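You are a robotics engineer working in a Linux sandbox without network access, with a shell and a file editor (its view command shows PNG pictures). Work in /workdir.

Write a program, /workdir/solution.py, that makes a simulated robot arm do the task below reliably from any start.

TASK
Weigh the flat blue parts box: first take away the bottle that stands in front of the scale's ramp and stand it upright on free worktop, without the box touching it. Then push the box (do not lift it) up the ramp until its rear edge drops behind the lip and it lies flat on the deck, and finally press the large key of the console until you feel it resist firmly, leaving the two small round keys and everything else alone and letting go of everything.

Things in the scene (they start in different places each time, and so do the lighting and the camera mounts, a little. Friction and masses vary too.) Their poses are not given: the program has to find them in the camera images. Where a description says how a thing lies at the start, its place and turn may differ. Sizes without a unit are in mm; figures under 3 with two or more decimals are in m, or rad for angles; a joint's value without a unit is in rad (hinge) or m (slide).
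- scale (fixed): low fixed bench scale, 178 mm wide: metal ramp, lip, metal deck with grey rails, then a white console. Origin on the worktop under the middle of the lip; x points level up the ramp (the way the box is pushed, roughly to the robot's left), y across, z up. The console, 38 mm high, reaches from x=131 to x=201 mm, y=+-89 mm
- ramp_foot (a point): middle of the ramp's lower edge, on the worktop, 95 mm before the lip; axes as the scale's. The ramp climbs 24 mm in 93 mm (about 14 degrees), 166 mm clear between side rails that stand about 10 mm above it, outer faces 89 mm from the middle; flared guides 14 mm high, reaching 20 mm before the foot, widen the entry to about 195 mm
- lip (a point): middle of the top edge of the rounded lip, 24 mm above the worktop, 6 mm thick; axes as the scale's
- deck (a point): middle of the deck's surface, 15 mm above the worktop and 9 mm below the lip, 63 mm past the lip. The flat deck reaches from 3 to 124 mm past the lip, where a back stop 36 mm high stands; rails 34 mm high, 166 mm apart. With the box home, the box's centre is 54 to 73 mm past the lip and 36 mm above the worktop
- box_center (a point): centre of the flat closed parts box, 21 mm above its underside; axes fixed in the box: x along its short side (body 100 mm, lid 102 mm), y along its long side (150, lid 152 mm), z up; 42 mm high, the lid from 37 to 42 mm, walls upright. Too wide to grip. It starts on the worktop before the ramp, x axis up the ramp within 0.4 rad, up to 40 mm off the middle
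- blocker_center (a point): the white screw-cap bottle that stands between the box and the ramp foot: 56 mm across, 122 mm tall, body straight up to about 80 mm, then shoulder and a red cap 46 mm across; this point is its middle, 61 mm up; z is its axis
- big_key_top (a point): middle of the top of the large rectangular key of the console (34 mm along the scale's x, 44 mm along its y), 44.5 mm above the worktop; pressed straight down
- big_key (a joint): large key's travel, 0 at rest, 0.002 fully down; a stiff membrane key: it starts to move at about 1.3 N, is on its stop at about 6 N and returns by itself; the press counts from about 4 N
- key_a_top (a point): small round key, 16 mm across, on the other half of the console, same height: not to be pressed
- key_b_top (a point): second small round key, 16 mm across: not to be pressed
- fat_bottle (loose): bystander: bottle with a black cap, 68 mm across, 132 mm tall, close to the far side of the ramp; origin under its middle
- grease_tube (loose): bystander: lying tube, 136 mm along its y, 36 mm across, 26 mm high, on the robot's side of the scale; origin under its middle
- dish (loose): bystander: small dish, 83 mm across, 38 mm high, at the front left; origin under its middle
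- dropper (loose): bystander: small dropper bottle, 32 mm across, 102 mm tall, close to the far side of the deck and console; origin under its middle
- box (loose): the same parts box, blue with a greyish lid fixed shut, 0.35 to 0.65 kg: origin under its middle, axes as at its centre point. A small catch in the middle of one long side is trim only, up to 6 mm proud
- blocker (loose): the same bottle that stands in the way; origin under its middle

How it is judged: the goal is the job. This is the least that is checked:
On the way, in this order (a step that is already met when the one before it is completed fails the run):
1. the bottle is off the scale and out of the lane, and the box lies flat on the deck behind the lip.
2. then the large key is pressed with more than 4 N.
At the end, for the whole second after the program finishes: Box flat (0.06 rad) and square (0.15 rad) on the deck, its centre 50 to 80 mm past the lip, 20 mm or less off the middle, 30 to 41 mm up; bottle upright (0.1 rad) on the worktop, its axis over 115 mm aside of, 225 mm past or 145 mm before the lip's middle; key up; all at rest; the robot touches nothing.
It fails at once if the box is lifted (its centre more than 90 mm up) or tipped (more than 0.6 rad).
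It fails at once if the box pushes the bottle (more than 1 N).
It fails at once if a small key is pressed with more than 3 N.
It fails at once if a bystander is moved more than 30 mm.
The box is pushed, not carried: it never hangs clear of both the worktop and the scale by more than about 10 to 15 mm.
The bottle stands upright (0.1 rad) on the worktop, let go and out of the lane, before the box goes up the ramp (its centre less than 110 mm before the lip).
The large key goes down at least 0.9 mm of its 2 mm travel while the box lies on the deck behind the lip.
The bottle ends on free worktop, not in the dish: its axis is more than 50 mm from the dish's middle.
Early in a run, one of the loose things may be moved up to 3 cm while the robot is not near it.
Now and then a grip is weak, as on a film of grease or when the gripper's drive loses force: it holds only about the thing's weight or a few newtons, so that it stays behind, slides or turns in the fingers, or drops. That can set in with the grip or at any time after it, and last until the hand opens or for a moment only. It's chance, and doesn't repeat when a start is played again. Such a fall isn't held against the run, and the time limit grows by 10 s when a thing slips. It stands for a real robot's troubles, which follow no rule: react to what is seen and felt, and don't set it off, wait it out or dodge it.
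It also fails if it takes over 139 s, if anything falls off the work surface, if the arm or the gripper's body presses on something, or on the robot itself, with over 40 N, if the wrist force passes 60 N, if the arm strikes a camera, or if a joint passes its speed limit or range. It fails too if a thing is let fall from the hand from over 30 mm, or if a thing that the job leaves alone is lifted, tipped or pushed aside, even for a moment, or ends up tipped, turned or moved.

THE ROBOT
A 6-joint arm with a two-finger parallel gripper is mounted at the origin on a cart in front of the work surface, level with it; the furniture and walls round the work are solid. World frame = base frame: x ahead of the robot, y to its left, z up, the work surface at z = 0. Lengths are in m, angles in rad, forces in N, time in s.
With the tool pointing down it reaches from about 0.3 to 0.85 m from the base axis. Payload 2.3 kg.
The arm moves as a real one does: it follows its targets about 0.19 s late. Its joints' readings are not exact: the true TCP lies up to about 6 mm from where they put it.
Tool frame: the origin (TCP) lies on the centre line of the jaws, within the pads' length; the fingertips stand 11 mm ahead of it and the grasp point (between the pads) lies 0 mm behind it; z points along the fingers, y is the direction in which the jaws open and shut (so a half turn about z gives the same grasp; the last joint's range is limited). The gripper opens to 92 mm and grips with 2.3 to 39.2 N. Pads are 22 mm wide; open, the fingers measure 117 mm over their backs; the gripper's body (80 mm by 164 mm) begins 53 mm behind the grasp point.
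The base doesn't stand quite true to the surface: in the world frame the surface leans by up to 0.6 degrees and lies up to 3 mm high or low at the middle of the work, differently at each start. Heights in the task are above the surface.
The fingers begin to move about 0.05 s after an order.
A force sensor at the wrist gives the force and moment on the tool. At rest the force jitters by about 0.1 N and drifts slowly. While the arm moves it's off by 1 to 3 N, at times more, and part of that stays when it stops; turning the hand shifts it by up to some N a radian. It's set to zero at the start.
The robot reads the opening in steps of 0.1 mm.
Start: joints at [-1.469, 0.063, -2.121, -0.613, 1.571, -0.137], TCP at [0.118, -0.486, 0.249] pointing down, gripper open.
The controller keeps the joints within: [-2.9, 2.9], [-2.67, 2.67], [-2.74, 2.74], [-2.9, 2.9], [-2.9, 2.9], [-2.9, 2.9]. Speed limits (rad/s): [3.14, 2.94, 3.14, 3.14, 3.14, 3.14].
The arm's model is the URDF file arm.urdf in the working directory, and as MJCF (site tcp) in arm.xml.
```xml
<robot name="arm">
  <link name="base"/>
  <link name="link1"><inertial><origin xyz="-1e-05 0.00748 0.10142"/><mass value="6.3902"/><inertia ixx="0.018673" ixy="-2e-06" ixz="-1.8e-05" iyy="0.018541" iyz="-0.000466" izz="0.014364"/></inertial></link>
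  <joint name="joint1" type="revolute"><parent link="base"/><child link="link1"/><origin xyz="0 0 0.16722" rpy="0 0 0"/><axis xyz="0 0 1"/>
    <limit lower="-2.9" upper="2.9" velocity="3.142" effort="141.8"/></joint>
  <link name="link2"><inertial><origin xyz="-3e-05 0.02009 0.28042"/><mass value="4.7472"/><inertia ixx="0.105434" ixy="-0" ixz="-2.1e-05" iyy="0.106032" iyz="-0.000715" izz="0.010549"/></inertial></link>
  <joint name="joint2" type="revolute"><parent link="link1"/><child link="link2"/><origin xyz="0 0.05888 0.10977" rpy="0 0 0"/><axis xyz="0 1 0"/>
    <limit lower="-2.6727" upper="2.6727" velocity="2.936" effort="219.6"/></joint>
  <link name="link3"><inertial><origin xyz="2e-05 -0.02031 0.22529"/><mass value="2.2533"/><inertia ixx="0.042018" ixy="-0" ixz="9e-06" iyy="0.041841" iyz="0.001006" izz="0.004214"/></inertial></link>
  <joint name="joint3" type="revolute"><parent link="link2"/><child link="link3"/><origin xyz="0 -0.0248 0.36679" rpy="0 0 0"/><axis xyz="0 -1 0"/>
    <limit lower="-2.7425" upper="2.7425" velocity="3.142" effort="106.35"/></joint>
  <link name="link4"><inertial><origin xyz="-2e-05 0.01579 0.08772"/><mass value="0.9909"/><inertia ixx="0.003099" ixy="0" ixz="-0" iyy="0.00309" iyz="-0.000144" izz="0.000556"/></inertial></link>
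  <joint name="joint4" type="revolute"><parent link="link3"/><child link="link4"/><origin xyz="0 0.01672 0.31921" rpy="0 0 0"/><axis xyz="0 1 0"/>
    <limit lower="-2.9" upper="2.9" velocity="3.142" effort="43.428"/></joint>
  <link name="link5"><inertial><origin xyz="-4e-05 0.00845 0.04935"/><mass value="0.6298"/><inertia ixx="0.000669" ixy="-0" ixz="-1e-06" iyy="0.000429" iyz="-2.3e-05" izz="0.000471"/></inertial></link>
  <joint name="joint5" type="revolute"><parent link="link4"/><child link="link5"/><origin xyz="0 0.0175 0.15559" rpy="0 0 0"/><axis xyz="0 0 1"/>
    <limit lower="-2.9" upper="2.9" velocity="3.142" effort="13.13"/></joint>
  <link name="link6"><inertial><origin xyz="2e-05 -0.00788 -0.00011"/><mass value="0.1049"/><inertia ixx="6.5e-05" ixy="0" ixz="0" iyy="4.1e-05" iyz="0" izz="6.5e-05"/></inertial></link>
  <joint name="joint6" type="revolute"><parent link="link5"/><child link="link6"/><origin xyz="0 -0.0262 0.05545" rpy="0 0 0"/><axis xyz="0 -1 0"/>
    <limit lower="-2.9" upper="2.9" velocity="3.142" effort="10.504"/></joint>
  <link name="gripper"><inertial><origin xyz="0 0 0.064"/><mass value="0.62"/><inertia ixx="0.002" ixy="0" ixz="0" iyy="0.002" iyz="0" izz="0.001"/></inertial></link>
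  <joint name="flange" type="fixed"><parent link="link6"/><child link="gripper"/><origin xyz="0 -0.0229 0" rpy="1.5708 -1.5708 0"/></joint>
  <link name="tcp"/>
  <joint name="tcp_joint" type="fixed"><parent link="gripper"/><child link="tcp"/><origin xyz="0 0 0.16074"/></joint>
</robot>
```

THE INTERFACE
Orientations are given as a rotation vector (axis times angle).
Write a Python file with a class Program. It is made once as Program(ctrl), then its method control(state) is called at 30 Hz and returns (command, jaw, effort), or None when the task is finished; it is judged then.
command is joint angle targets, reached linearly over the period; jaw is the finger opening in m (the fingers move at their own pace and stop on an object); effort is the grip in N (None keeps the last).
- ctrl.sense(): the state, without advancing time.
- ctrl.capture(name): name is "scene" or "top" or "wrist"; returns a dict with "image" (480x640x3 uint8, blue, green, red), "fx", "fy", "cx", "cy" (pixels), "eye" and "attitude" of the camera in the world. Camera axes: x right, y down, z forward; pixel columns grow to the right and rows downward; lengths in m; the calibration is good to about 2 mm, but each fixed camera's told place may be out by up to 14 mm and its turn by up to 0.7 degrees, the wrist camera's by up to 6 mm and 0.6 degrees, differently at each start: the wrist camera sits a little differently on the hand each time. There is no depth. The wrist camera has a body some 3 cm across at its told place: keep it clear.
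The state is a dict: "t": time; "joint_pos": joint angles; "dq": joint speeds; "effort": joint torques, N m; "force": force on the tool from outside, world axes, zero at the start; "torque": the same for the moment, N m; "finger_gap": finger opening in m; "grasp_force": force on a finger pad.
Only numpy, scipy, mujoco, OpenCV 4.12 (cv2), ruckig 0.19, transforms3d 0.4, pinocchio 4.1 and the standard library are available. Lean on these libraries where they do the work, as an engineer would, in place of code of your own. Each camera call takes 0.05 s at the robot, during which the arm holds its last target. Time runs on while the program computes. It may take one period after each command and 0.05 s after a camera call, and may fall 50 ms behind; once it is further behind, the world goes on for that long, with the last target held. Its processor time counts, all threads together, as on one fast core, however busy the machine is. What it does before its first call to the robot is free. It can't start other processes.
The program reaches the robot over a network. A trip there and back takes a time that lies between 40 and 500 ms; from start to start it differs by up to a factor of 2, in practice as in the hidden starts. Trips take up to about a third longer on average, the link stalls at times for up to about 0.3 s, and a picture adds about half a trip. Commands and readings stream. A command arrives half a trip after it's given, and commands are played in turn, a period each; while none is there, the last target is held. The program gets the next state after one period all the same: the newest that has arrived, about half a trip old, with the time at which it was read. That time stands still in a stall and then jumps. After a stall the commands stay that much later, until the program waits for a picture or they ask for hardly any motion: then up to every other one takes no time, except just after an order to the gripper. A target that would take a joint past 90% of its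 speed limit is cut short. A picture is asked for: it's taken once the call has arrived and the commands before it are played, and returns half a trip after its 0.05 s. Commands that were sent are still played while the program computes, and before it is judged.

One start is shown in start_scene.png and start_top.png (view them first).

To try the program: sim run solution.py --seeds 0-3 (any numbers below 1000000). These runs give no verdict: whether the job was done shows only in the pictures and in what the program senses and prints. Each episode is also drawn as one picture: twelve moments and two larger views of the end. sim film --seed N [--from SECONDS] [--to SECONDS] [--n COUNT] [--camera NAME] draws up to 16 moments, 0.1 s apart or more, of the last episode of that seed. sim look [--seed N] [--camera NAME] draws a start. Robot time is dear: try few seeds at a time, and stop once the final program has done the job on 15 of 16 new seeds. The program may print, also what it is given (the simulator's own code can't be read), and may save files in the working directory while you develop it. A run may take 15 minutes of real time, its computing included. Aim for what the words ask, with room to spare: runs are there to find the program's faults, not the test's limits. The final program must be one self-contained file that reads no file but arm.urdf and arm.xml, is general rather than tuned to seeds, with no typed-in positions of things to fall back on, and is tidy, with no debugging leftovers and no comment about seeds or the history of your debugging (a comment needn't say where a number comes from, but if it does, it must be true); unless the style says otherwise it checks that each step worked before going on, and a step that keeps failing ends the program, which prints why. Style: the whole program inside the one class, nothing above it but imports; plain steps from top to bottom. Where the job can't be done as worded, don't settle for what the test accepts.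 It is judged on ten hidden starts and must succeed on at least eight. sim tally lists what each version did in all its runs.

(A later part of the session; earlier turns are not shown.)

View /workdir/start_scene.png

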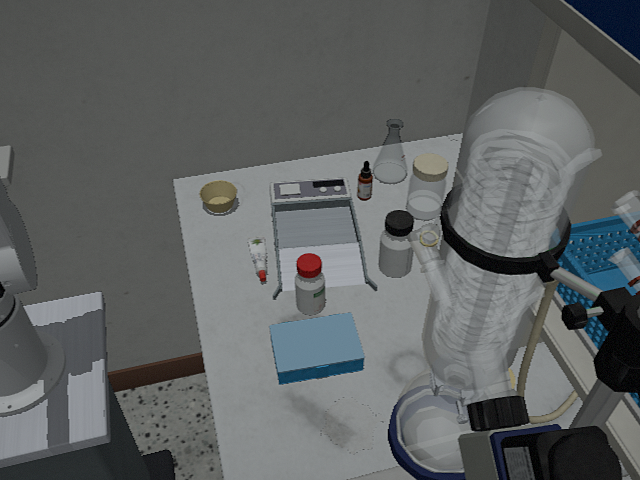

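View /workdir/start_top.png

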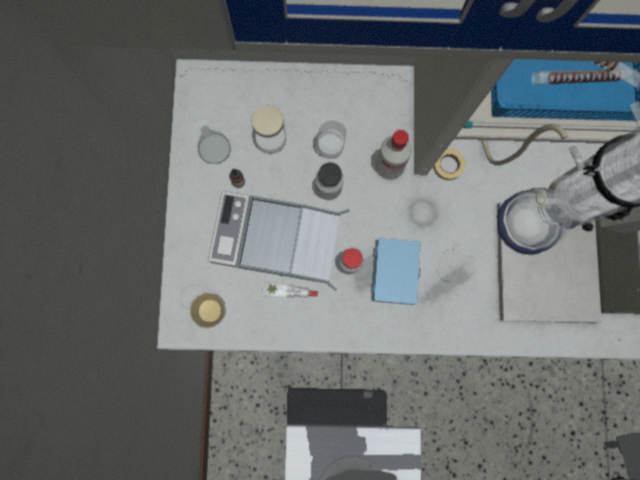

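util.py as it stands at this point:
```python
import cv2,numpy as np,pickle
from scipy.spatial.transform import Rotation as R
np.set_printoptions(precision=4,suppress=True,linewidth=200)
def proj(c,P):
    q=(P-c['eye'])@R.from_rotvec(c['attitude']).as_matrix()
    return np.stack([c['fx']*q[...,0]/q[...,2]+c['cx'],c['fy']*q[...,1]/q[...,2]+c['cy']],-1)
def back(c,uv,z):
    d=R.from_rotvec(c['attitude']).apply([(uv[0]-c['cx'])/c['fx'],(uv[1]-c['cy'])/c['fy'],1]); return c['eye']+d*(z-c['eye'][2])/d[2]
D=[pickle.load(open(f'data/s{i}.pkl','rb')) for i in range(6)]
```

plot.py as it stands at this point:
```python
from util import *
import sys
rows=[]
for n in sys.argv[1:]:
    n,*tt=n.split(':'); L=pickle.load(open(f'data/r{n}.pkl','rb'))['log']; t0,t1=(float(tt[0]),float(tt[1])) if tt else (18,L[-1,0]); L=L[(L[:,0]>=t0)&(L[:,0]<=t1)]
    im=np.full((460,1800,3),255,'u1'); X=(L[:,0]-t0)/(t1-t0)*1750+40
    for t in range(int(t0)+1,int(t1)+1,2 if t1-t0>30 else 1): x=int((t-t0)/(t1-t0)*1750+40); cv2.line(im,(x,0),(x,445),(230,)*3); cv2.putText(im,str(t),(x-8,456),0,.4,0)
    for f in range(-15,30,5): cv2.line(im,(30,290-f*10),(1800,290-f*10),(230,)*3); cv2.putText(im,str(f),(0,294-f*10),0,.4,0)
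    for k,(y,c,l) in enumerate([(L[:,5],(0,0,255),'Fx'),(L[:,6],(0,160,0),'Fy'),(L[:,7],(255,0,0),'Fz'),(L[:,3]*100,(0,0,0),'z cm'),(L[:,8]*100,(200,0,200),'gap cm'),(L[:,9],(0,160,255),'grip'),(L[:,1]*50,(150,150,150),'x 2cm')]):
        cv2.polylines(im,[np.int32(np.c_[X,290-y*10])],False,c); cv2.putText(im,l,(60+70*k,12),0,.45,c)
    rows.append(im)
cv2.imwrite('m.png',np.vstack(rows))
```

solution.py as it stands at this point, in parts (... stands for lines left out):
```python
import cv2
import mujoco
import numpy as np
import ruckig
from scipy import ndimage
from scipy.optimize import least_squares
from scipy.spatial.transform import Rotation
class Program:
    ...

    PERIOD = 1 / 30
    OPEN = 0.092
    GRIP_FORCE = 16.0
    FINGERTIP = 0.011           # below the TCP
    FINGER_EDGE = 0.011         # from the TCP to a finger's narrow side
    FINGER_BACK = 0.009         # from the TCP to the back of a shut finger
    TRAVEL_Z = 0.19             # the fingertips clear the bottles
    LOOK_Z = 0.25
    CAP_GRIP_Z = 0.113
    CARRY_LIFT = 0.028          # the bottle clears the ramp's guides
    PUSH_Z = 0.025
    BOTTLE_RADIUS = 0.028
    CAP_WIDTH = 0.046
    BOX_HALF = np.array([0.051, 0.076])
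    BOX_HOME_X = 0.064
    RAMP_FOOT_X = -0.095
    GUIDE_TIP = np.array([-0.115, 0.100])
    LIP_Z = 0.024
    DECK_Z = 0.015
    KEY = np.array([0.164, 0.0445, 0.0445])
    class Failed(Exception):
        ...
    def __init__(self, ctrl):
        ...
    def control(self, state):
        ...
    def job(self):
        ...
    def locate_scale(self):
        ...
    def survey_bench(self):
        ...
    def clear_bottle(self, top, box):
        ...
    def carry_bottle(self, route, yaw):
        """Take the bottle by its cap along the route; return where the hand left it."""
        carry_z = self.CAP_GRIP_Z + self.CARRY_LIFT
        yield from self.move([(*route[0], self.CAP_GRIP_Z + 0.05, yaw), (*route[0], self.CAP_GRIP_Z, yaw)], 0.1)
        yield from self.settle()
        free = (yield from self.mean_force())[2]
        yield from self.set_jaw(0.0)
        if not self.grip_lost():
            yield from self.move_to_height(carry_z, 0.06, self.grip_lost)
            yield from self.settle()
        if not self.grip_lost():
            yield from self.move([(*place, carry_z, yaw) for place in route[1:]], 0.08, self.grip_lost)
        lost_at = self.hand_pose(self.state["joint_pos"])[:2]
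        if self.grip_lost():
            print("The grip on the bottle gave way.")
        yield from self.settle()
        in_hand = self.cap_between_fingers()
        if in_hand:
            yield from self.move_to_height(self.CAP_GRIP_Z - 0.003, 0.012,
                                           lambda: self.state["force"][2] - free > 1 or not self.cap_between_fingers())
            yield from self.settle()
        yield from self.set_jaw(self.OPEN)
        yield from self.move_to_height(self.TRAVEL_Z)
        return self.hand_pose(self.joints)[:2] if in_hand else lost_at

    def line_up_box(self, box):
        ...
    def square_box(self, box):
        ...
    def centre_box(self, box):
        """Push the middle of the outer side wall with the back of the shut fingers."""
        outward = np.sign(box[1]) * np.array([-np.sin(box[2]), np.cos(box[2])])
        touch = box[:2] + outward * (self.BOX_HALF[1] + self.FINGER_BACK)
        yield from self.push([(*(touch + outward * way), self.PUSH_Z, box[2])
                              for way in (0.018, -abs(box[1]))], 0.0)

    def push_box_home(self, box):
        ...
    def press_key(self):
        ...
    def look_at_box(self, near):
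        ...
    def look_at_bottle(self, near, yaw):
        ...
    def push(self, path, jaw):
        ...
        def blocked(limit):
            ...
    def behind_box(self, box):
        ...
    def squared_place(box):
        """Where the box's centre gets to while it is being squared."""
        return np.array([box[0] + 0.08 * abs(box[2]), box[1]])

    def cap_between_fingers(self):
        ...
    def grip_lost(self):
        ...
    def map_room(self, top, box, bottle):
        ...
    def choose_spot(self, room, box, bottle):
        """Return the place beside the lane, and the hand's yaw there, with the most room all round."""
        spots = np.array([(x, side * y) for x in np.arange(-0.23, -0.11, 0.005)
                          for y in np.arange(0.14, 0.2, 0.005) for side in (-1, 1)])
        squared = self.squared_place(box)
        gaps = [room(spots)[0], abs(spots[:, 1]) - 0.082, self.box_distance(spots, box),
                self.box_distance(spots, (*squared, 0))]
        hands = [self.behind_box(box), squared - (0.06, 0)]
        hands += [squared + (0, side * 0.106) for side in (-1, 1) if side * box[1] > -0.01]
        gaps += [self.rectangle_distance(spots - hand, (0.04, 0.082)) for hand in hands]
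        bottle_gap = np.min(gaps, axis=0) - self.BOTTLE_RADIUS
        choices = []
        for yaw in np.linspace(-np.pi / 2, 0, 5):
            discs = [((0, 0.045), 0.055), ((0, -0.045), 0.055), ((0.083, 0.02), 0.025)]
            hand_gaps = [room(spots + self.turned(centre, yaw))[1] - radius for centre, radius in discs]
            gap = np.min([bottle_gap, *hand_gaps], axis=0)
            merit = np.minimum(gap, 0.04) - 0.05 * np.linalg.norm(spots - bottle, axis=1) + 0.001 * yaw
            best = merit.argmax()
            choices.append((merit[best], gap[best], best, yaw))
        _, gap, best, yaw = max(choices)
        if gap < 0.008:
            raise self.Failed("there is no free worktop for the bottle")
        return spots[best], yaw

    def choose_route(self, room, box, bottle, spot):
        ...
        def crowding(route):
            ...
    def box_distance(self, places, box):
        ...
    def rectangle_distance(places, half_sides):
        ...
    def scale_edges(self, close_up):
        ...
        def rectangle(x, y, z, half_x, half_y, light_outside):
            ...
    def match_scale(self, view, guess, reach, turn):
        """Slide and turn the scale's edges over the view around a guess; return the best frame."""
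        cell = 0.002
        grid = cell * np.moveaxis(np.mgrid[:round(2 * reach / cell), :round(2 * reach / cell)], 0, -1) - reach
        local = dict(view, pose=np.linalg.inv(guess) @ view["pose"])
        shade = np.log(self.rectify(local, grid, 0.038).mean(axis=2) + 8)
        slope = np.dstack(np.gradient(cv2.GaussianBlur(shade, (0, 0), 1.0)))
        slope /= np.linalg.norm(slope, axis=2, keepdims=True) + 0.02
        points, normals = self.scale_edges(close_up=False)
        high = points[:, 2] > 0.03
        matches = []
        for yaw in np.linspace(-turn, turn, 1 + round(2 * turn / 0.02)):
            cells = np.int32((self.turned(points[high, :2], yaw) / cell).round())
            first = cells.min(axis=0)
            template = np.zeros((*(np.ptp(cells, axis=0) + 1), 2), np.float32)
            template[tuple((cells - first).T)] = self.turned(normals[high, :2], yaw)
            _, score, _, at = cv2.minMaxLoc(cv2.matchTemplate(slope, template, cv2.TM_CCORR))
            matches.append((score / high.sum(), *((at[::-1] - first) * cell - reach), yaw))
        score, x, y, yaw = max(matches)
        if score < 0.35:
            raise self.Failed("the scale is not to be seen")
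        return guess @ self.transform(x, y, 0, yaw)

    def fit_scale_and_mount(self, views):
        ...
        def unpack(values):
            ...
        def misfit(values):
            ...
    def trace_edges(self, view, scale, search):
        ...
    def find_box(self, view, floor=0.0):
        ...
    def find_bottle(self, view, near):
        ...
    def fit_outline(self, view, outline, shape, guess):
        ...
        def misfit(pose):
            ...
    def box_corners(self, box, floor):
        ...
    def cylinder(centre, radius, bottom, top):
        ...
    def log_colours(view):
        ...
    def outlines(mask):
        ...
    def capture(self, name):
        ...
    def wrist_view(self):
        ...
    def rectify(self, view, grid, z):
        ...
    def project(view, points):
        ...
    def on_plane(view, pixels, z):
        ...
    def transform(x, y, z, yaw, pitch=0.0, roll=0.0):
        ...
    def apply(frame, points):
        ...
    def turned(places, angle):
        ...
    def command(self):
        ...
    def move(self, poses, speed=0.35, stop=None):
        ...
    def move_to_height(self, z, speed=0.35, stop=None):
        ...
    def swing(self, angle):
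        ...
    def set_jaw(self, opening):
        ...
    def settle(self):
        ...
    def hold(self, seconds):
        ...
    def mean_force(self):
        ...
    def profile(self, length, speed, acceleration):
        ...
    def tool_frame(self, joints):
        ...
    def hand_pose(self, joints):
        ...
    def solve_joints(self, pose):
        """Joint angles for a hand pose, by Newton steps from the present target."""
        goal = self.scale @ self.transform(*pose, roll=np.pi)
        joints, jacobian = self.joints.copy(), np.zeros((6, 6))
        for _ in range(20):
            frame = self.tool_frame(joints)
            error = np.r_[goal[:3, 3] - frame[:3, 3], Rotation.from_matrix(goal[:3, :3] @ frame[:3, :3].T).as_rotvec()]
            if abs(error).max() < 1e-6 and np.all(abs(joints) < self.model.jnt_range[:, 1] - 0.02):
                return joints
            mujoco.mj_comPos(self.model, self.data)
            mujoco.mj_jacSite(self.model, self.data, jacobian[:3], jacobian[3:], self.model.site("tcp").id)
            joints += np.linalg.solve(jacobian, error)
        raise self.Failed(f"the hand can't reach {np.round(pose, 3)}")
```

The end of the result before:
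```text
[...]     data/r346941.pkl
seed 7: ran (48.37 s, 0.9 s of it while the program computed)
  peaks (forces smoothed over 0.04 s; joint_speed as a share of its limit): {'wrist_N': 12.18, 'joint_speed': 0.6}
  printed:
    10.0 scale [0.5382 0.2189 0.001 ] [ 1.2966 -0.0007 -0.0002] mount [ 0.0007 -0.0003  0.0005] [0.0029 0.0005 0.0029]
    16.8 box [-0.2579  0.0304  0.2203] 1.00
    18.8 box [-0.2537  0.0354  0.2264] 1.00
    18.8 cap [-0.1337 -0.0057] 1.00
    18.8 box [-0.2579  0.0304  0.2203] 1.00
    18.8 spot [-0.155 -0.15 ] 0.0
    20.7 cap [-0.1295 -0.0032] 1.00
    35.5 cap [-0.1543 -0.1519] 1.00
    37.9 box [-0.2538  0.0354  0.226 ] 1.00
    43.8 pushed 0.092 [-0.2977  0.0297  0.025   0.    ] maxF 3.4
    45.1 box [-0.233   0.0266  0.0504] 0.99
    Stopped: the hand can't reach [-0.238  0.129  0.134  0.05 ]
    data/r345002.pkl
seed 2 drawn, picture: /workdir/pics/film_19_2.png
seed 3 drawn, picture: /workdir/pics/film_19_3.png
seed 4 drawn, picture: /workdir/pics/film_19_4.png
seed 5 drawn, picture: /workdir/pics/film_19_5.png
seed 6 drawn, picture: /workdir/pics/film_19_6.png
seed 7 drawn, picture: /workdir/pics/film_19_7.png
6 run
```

```bash
cd /workdir; cat > t5.py <<'E'
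from util import *
exec(open('solution.py').read().replace("- 0.02):","+ 9):"))
class C:
    def sense(s): return D[0][0]['st']
p=Program(C())
for z in (.025,.11,.19):
    p.joints=np.r_[0,p.start_joints[1:]]
    for r in (.5,.45,.42,.40,.38,.36,.34,.32,.30):
        p.joints=p.solve_joints((r,0,z,1.3)); p.tool_frame(p.joints); print(z,r,p.joints,p.data.body('link4').xpos)
E
python t5.py; python plot.py 333056 345910
```

View /workdir/pics/film_19_7.png

View /workdir/m.png

```text
0.025 0.5 [-0.137   0.7255 -2.2876 -1.4423  1.5708 -1.437 ] [0.2885 0.0115 0.2348]
0.025 0.45 [-0.1524  0.7149 -2.4477 -1.5918  1.5708 -1.4524] [0.2387 0.0147 0.2348]
0.025 0.42 [-0.1633  0.7249 -2.5418 -1.6959  1.5708 -1.4633] [0.2089 0.0171 0.2348]
0.025 0.4 [-0.1716  0.7417 -2.604  -1.7749  1.5708 -1.4716] [0.1891 0.0188 0.2348]
0.025 0.38 [-0.1807  0.7699 -2.6658 -1.8649  1.5708 -1.4807] [0.1693 0.0207 0.2348]
0.025 0.36 [-0.1909  0.8137 -2.7274 -1.9703  1.5708 -1.4909] [0.1495 0.0229 0.2348]
0.025 0.34 [-0.2023  0.8802 -2.789  -2.0984  1.5708 -1.5023] [0.1297 0.0253 0.2348]
0.025 0.32 [-0.2151  0.981  -2.8508 -2.261   1.5708 -1.5151] [0.1101 0.0279 0.2348]
0.025 0.3 [-0.2297  1.1373 -2.9131 -2.4796  1.5708 -1.5297] [0.0905 0.031  0.2348]
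0.11 0.5 [-0.137   0.4288 -2.2873 -1.1452  1.5708 -1.437 ] [0.2885 0.0115 0.3198]
0.11 0.45 [-0.1524  0.3553 -2.4473 -1.2318  1.5708 -1.4524] [0.2387 0.0147 0.3198]
0.11 0.42 [-0.1633  0.3129 -2.5414 -1.2835  1.5708 -1.4633] [0.2089 0.0171 0.3198]
0.11 0.4 [-0.1716  0.2856 -2.6035 -1.3183  1.5708 -1.4716] [0.1891 0.0188 0.3198]
0.11 0.38 [-0.1807  0.259  -2.6653 -1.3535  1.5708 -1.4807] [0.1693 0.0207 0.3198]
0.11 0.36 [-0.1909  0.2336 -2.7268 -1.3896  1.5708 -1.4909] [0.1495 0.0229 0.3198]
0.11 0.34 [-0.2023  0.2095 -2.7883 -1.427   1.5708 -1.5023] [0.1297 0.0253 0.3198]
0.11 0.32 [-0.2151  0.1878 -2.8499 -1.4669  1.5708 -1.5151] [0.1101 0.0279 0.3198]
0.11 0.3 [-0.2297  0.1701 -2.912  -1.5113  1.5708 -1.5297] [0.0905 0.031  0.3198]
0.19 0.5 [-0.137   0.1935 -2.2144 -0.8372  1.5708 -1.437 ] [0.2885 0.0115 0.3998]
0.19 0.45 [-0.1524  0.0729 -2.363  -0.8651  1.5708 -1.4524] [0.2387 0.0147 0.3998]
0.19 0.42 [-0.1633 -0.0069 -2.4474 -0.8698  1.5708 -1.4633] [0.2089 0.0171 0.3998]
0.19 0.4 [-0.1716 -0.0647 -2.5016 -0.8661  1.5708 -1.4716] [0.1891 0.0188 0.3998]
0.19 0.38 [-0.1807 -0.1273 -2.5536 -0.8555  1.5708 -1.4807] [0.1693 0.0207 0.3998]
0.19 0.36 [-0.1909 -0.1963 -2.6033 -0.8363  1.5708 -1.4909] [0.1495 0.0229 0.3998]
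0.19 0.34 [-0.2023 -0.2732 -2.6501 -0.8061  1.5708 -1.5023] [0.1297 0.0253 0.3998]
0.19 0.32 [-0.2151 -0.3604 -2.6932 -0.762   1.5708 -1.5151] [0.1101 0.0279 0.3998]
0.19 0.3 [-0.2297 -0.4604 -2.7316 -0.7004  1.5708 -1.5297] [0.0905 0.031  0.3998]
```

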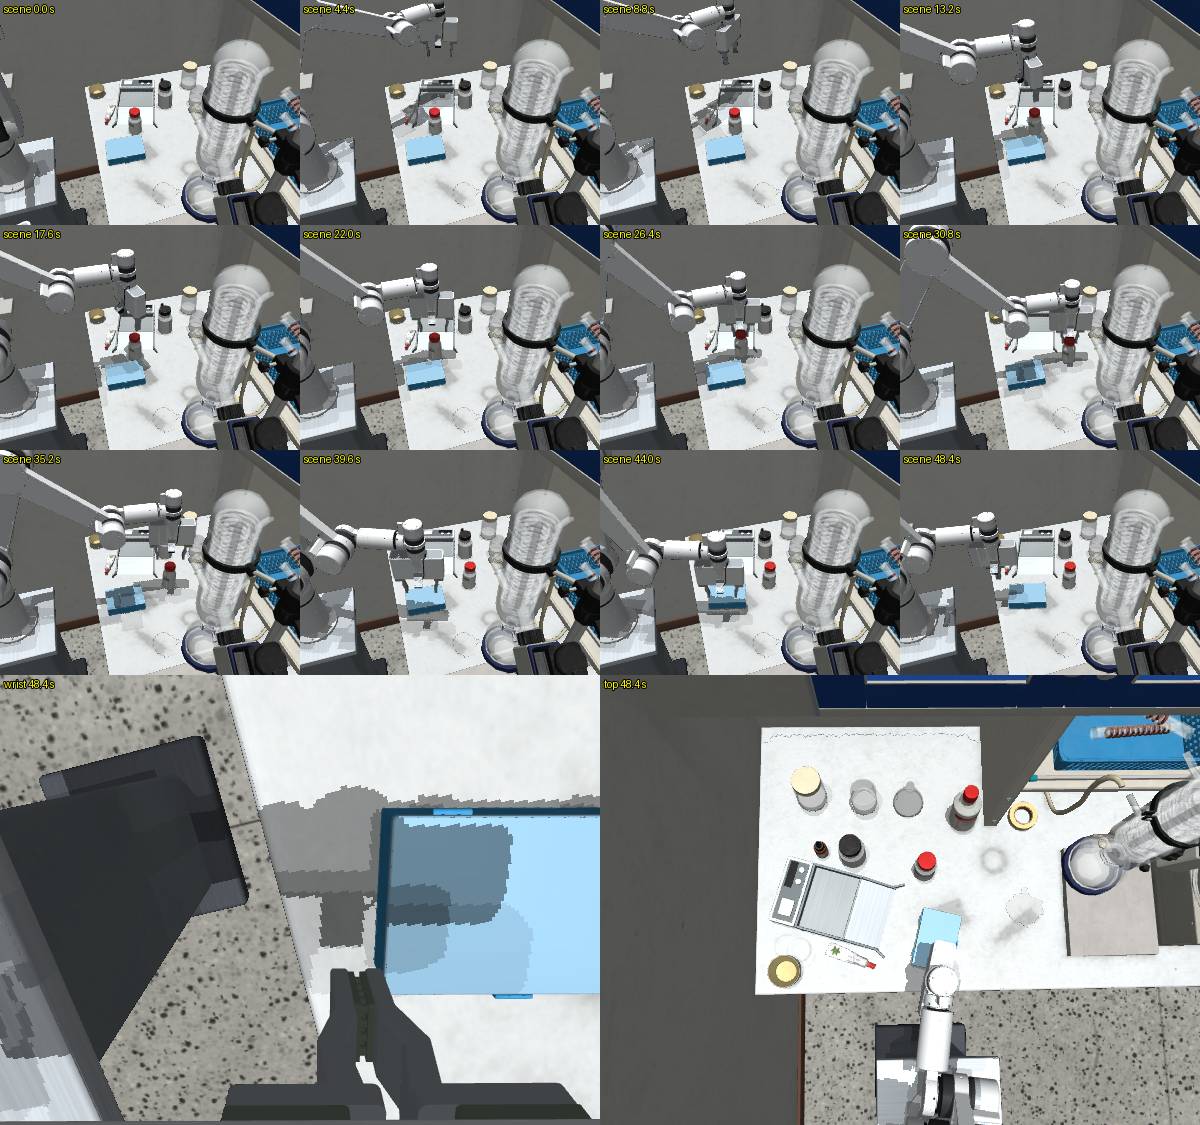

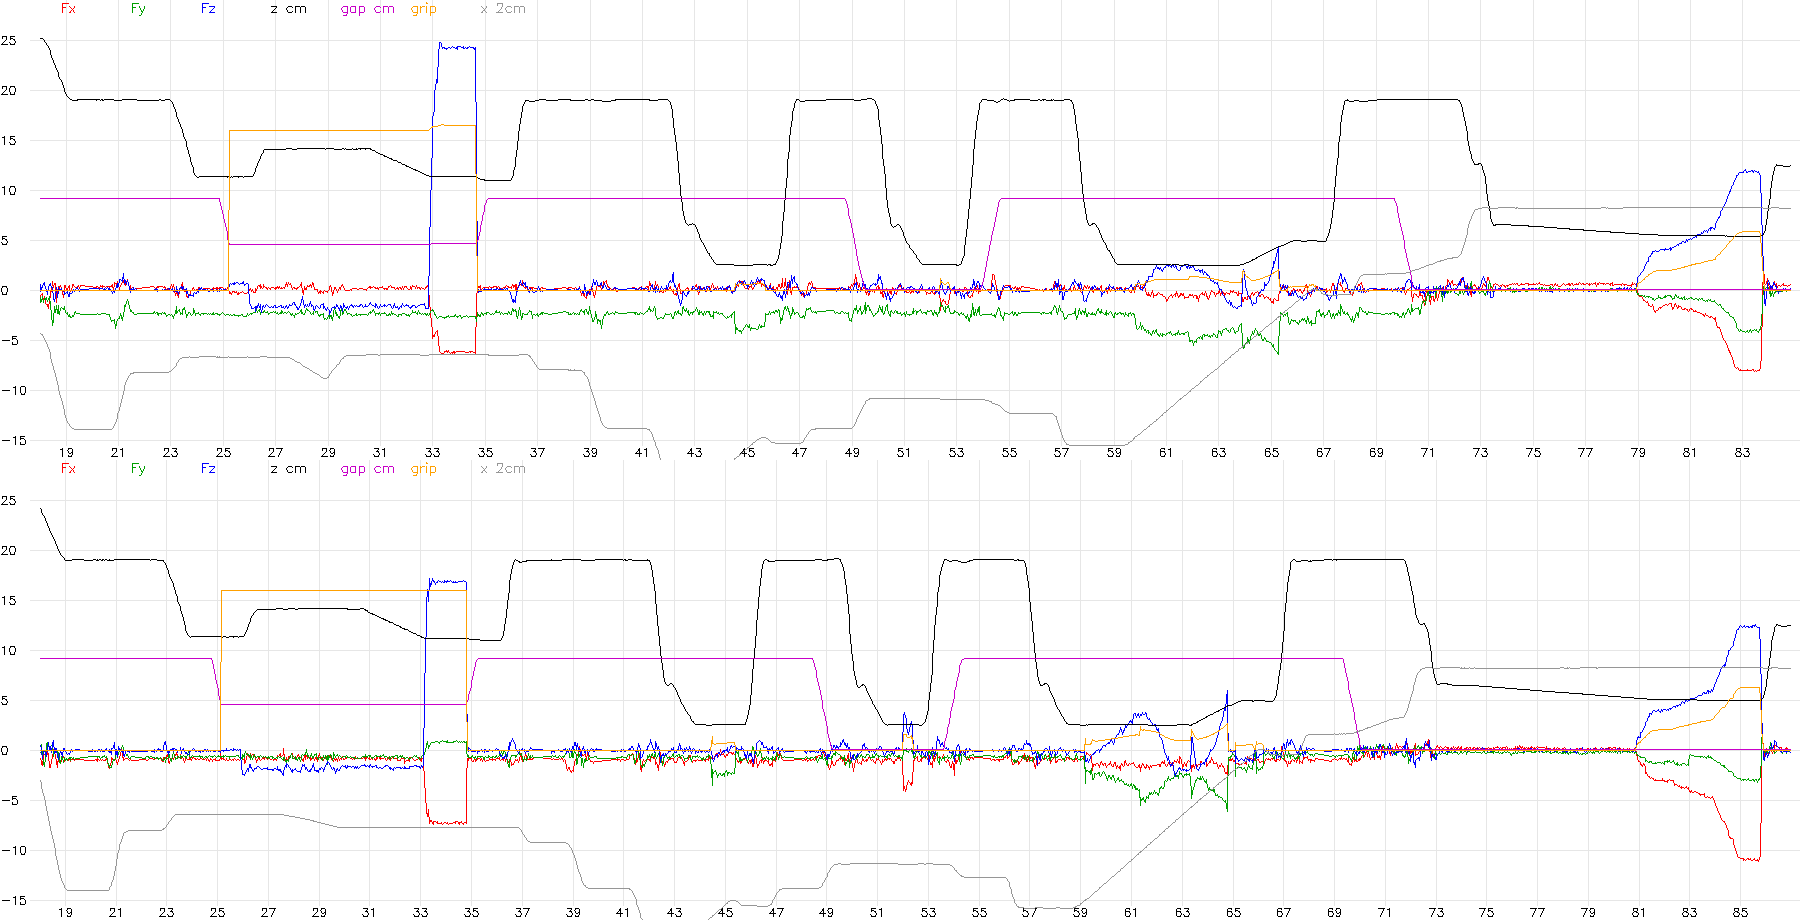

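```bash
cd /workdir; python - <<'E'
s=open('solution.py').read()
def rep(a,b):
    global s
    assert s.count(a)==1,a
    s=s.replace(a,b)
rep("    TRAVEL_Z =","    UPRIGHT_REACH = 0.385       # nearer to the base axis, the hand leans to spare the elbow's range\n    TRAVEL_Z =")
rep('''        joints, jacobian =''','''        radius = np.hypot(*goal[:2, 3])
        lean = np.clip((self.UPRIGHT_REACH - radius) / 0.24, 0, 0.3)
        axis = np.array([-goal[1, 3], goal[0, 3], 0]) / radius
        goal[:3, :3] = Rotation.from_rotvec(lean * axis).as_matrix() @ goal[:3, :3]
        joints, jacobian =''')
rep('''        squared = self.squared_place(box)
''','''        in_world = self.apply(self.scale, np.c_[spots, np.zeros(len(spots))])
        spots = spots[np.linalg.norm(in_world, axis=1) > self.UPRIGHT_REACH]
        squared = self.squared_place(box)
''')
rep("if side * box[1] > -0.01","if side * squared[1] > -0.005")
rep("abs(box[2]), box[1]])","abs(box[2]), box[1] - 0.04 * box[2]])")
rep("outward * way), self.PUSH_Z, box[2])","outward * way), self.PUSH_Z + 0.007, box[2])")
rep('''            yield from self.move_to_height(self.CAP_GRIP_Z - 0.003, 0.012,
                                           lambda: self.state["force"][2] - free > 1 or not self.cap_between_fingers())
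''','''            for above, speed in [(0.004, 0.015), (-0.005, 0.003)]:
                yield from self.move_to_height(
                    self.CAP_GRIP_Z + above, speed,
                    lambda: self.state["force"][2] - free > 0.7 or not self.cap_between_fingers())
''')
open('solution.py','w').write(s)
E
mkdir -p looks; for s in $(seq 100 147); do f=$(sim look --seed $s --camera top | cut -d' ' -f2); mv $f looks/$s.png; done
cat > t6.py <<'E'
from util import *
import time,sys
src=open('solution.py').read().replace("        if score < 0.35","        self.score=score\n        if score < 0.35")
exec(src)
class C:
    def sense(s): return D[0][0]['st']
    def capture(s,n): return s.c
out=[]
for k in range(100,148):
    c=C(); p=Program(c); c.c=dict(D[1][0],image=cv2.imread(f'looks/{k}.png')); top=p.capture('')
    p.scale=p.match_scale(top,p.transform(.5,0,0,np.pi/2),.5,.7); top['pose']=np.linalg.inv(p.scale)@top['pose']
    g=np.array([-.42,-.3])+.0025*np.moveaxis(np.mgrid[:200,:230],0,-1); im=p.rectify(top,g,0.).astype('u1')
    try:
        box=p.find_box(top); b=p.find_bottle(top,(box[:2]+(-.095,0))/2)
        B,G,Rr=p.log_colours(top); u,v=np.int32(p.project(top,np.r_[box[:2],.042]))
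        room=p.map_room(top,box,b)
        m=room(g.reshape(-1,2))[0].reshape(200,230)<.001; im[m]=im[m]//2+np.uint8([0,0,120])
        spot,yaw=p.choose_spot(room,box,b); r=p.choose_route(room,box,b,spot)
        print(k,'%.2f'%p.score,p.scale[:2,3],'%.2f'%np.arctan2(p.scale[1,0],p.scale[0,0]),box,b,spot,'%.2f %.2f'%((B-Rr)[v,u],(G-Rr)[v,u]),'room %.3f'%room(spot[None])[0][0])
        px=lambda q:tuple(np.int32((q-(-.42,-.3))/.0025)[::-1].tolist())
        for q in r: cv2.circle(im,px(q),11,(0,200,0),1)
        cv2.polylines(im,[np.array([px(spot+p.turned(k,yaw)) for k in [(.04,.082),(-.04,.082),(-.04,-.082),(.04,-.082),(.04,0),(.1,.02),(.04,.04)]])],True,(255,0,0))
    except p.Failed as e: print(k,e)
    cv2.putText(im,str(k),(100,15),0,.5,(0,0,0)); out.append(im)
cv2.imwrite('m.png',np.vstack([np.hstack(out[i:i+8]) for i in range(0,48,8)]))
E
python t6.py
```

View /workdir/m.png

```text
100 0.78 [0.588 0.114] 1.17 [-0.2488 -0.006   0.3261] [-0.1323 -0.0515] [-0.15  0.15] 0.32 0.20 room 0.070
101 0.80 [0.524 0.114] 1.33 [-0.254   0.0231 -0.0708] [-0.1295 -0.0365] [-0.23 -0.14] 0.37 0.22 room 0.124
102 there is no free worktop for the bottle
103 there is no free worktop for the bottle
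104 0.83 [0.616 0.07 ] 1.23 [-0.2654  0.0098 -0.0371] [-0.1358  0.027 ] [-0.15   0.175] 0.37 0.23 room 0.068
105 0.81 [0.578 0.066] 1.35 [-0.2564 -0.0305  0.0576] [-0.1338 -0.0309] [-0.155  0.15 ] 0.33 0.22 room 0.067
106 there is no free worktop for the bottle
107 there is no free worktop for the bottle
108 there is no free worktop for the bottle
109 there is no free worktop for the bottle
110 0.82 [0.534 0.232] 1.31 [-0.2605  0.0231  0.1523] [-0.1362 -0.0174] [-0.14  0.14] 0.35 0.22 room 0.042
111 there is no free worktop for the bottle
112 0.80 [0.5   0.188] 1.23 [-0.2615  0.0029 -0.1652] [-0.1352  0.024 ] [-0.23  -0.175] 0.37 0.22 room 0.102
113 0.81 [0.596 0.058] 1.33 [-0.2537  0.0294 -0.213 ] [-0.1361  0.0195] [-0.125  0.17 ] 0.30 0.22 room 0.069
114 0.80 [0.556 0.114] 1.37 [-0.2567  0.0024  0.0343] [-0.1362 -0.0543] [-0.155  0.14 ] 0.24 0.21 room 0.056
115 0.81 [0.538 0.172] 1.43 [-0.264  -0.0278 -0.0591] [-0.1364 -0.0157] [-0.17 -0.14] 0.28 0.23 room 0.105
116 0.82 [0.47  0.104] 1.43 [-0.2611  0.0037  0.0559] [-0.1418 -0.0103] [-0.115 -0.19 ] 0.26 0.21 room 0.076
117 0.78 [0.566 0.146] 1.27 [-0.251  -0.0159 -0.0591] [-0.13    0.0007] [-0.12  0.14] 0.37 0.22 room 0.050
118 0.76 [0.564 0.184] 1.23 [-0.2503 -0.037   0.3223] [-0.1358  0.0352] [-0.14  0.15] 0.36 0.22 room 0.066
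119 0.85 [0.568 0.118] 1.25 [-0.2501 -0.0404 -0.314 ] [-0.1387  0.0439] [-0.155  0.14 ] 0.37 0.23 room 0.060
120 0.81 [0.55  0.132] 1.39 [-0.2538  0.0043 -0.0781] [-0.1318  0.0132] [-0.19 -0.14] 0.24 0.22 room 0.095
121 0.72 [0.574 0.094] 1.35 [-0.2488  0.0136 -0.0467] [-0.1334 -0.0589] [-0.14  0.16] 0.34 0.20 room 0.067
122 0.83 [0.584 0.146] 1.27 [-0.2558 -0.0056 -0.2779] [-0.1381  0.0406] [-0.135  0.165] 0.32 0.20 room 0.059
123 there is no free worktop for the bottle
124 0.81 [0.526 0.068] 1.41 [-0.2556  0.0244  0.0862] [-0.133  -0.0298] [-0.23 -0.14] 0.36 0.22 room 0.107
125 0.82 [0.596 0.074] 1.23 [-0.2637  0.0166  0.2713] [-0.1356 -0.0441] [-0.14  0.17] 0.31 0.19 room 0.058
126 0.83 [0.596 0.132] 1.49 [-0.2659 -0.0292  0.3177] [-0.1418 -0.0492] [-0.175  0.15 ] 0.36 0.22 room 0.071
127 there is no free worktop for the bottle
128 0.82 [0.568 0.142] 1.33 [-0.2655  0.0046  0.26  ] [-0.1354 -0.016 ] [-0.13  0.14] 0.36 0.22 room 0.055
129 0.80 [0.494 0.202] 1.41 [-0.2567  0.0134 -0.0742] [-0.1415 -0.0351] [-0.23 -0.14] 0.37 0.23 room 0.098
130 0.83 [0.504 0.07 ] 1.33 [-0.2498 -0.006   0.0215] [-0.1347 -0.0578] [-0.17 -0.18] 0.24 0.23 room 0.091
131 0.77 [0.588 0.1  ] 1.19 [-0.2603  0.0206  0.1003] [-0.1339  0.0308] [-0.15   0.155] 0.36 0.23 room 0.057
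132 there is no free worktop for the bottle
133 0.81 [0.564 0.108] 1.37 [-0.2527 -0.023   0.2786] [-0.135   0.0064] [-0.145  0.15 ] 0.36 0.22 room 0.069
134 0.82 [0.588 0.088] 1.43 [-0.2628  0.0203  0.1209] [-0.1349 -0.0244] [-0.155  0.15 ] 0.36 0.22 room 0.054
135 0.78 [0.568 0.184] 1.45 [-0.2549 -0.0254  0.012 ] [-0.1319  0.0003] [-0.165  0.15 ] 0.34 0.20 room 0.066
136 0.80 [0.538 0.174] 1.27 [-0.2461 -0.0015 -0.1848] [-0.1345  0.0264] [-0.23  -0.155] 0.23 0.20 room 0.119
137 0.84 [0.552 0.144] 1.39 [-0.2596 -0.003  -0.0937] [-0.1415 -0.0033] [-0.145  0.14 ] 0.33 0.22 room 0.059
138 there is no free worktop for the bottle
139 0.73 [0.52 0.13] 1.21 [-0.2488 -0.023  -0.1964] [-0.1335  0.025 ] [-0.15 -0.14] 0.36 0.22 room 0.100
140 there is no free worktop for the bottle
141 there is no free worktop for the bottle
142 0.84 [0.486 0.112] 1.45 [-0.2561  0.0272 -0.1567] [-0.1411 -0.0096] [-0.22 -0.15] 0.32 0.21 room 0.110
143 0.76 [0.518 0.158] 1.41 [-0.2474  0.032  -0.2756] [-0.1341 -0.0367] [-0.18 -0.15] 0.35 0.21 room 0.123
144 there is no free worktop for the bottle
145 0.83 [0.546 0.24 ] 1.23 [-0.2484  0.0113  0.1949] [-0.1356  0.0394] [-0.15  -0.195] 0.32 0.23 room 0.092
146 0.62 [0.6   0.074] 1.29 [-0.2444 -0.035   0.1886] [-0.1314 -0.0607] [-0.16  0.15] 0.35 0.22 room 0.071
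147 0.83 [0.594 0.128] 1.35 [-0.2512 -0.0244  0.1757] [-0.1368 -0.0604] [-0.15  0.15] 0.36 0.23 room 0.069
```

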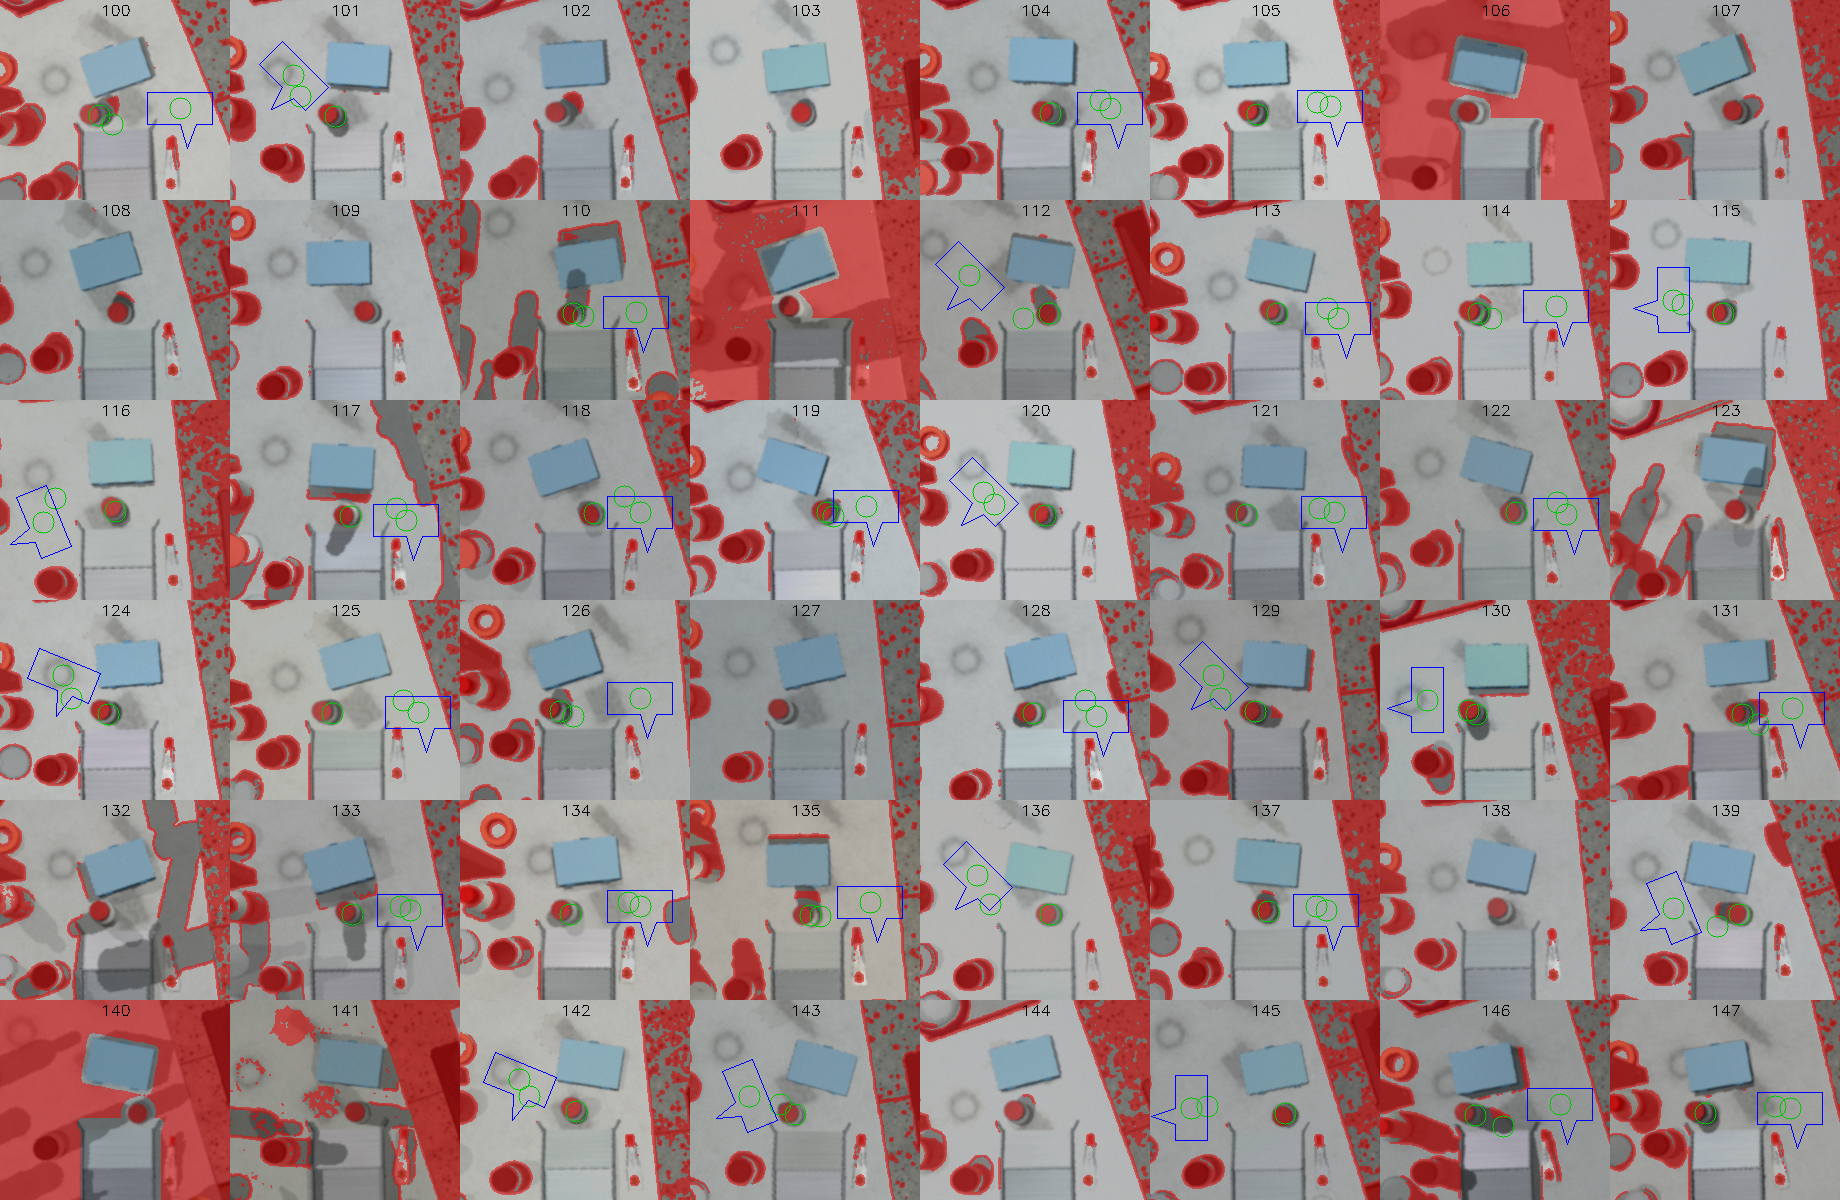

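```bash
cd /workdir; sed -e 's/range(100,148)/(102,103,109,127)/' -e '/^cv2.imwrite/d' -e 's/^exec(src)/exec(src.replace("        choices = []","        print(box,len(spots),np.array(gaps)[:,bottle_gap.argmax()],spots[bottle_gap.argmax()]); choices = []").replace("        if gap < 0.008","        print(np.array(choices))\\n        if gap < 0.008"))/' t6.py > t7.py; python t7.py;  python -c "
import cv2,numpy as np
I=[cv2.resize(cv2.imread(f'looks/{i}.png')[50:370,150:580],None,fx=1.5,fy=1.5) for i in (106,111,123,132,140,141)]
cv2.imwrite('m2.png',np.vstack([np.hstack(I[0:3]),np.hstack(I[3:6])]))"
```

View /workdir/m2.png

```text
[-0.2547 -0.0129  0.0753] 288 [0.0631 0.093  0.1046 0.0983 0.1702 0.1457 0.0637] [-0.145 -0.175]
[[ -0.0173  -0.0092 112.      -1.5708]
 [ -0.0191  -0.0114 270.      -1.1781]
 [ -0.0175  -0.0093 103.      -0.7854]
 [ -0.0121  -0.0044 115.      -0.3927]
 [ -0.0082  -0.0017 124.       0.    ]]
102 there is no free worktop for the bottle
[-0.2475 -0.0316  0.138 ] 288 [0.0569 0.108  0.1014 0.0893 0.1699 0.1363 0.0565] [-0.14 -0.19]
[[ -0.0175  -0.0065 143.      -1.5708]
 [ -0.0167  -0.0075 137.      -1.1781]
 [ -0.0125  -0.0028 153.      -0.7854]
 [ -0.0159  -0.0065 141.      -0.3927]
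 [ -0.014   -0.0073 144.       0.    ]]
103 there is no free worktop for the bottle
[-0.2592 -0.0241  0.0225] 289 [0.0594 0.078  0.0799 0.0782 0.1516 0.1334 0.0624] [-0.155 -0.16 ]
[[ -0.0067  -0.0004 277.      -1.5708]
 [ -0.0063  -0.0004 277.      -1.1781]
 [ -0.0059  -0.0004 277.      -0.7854]
 [ -0.0055  -0.0004 277.      -0.3927]
 [ -0.0051  -0.0004 277.       0.    ]]
109 there is no free worktop for the bottle
[-0.2623  0.0031  0.233 ] 288 [0.071  0.103  0.1493 0.1288 0.2233 0.1774 0.0887] [-0.115 -0.185]
[[ -0.0106  -0.0037 221.      -1.5708]
 [ -0.0098  -0.0022 177.      -1.1781]
 [ -0.0153  -0.0081 128.      -0.7854]
 [ -0.0137  -0.0087 120.      -0.3927]
 [ -0.005    0.     134.       0.    ]]
127 there is no free worktop for the bottle
```

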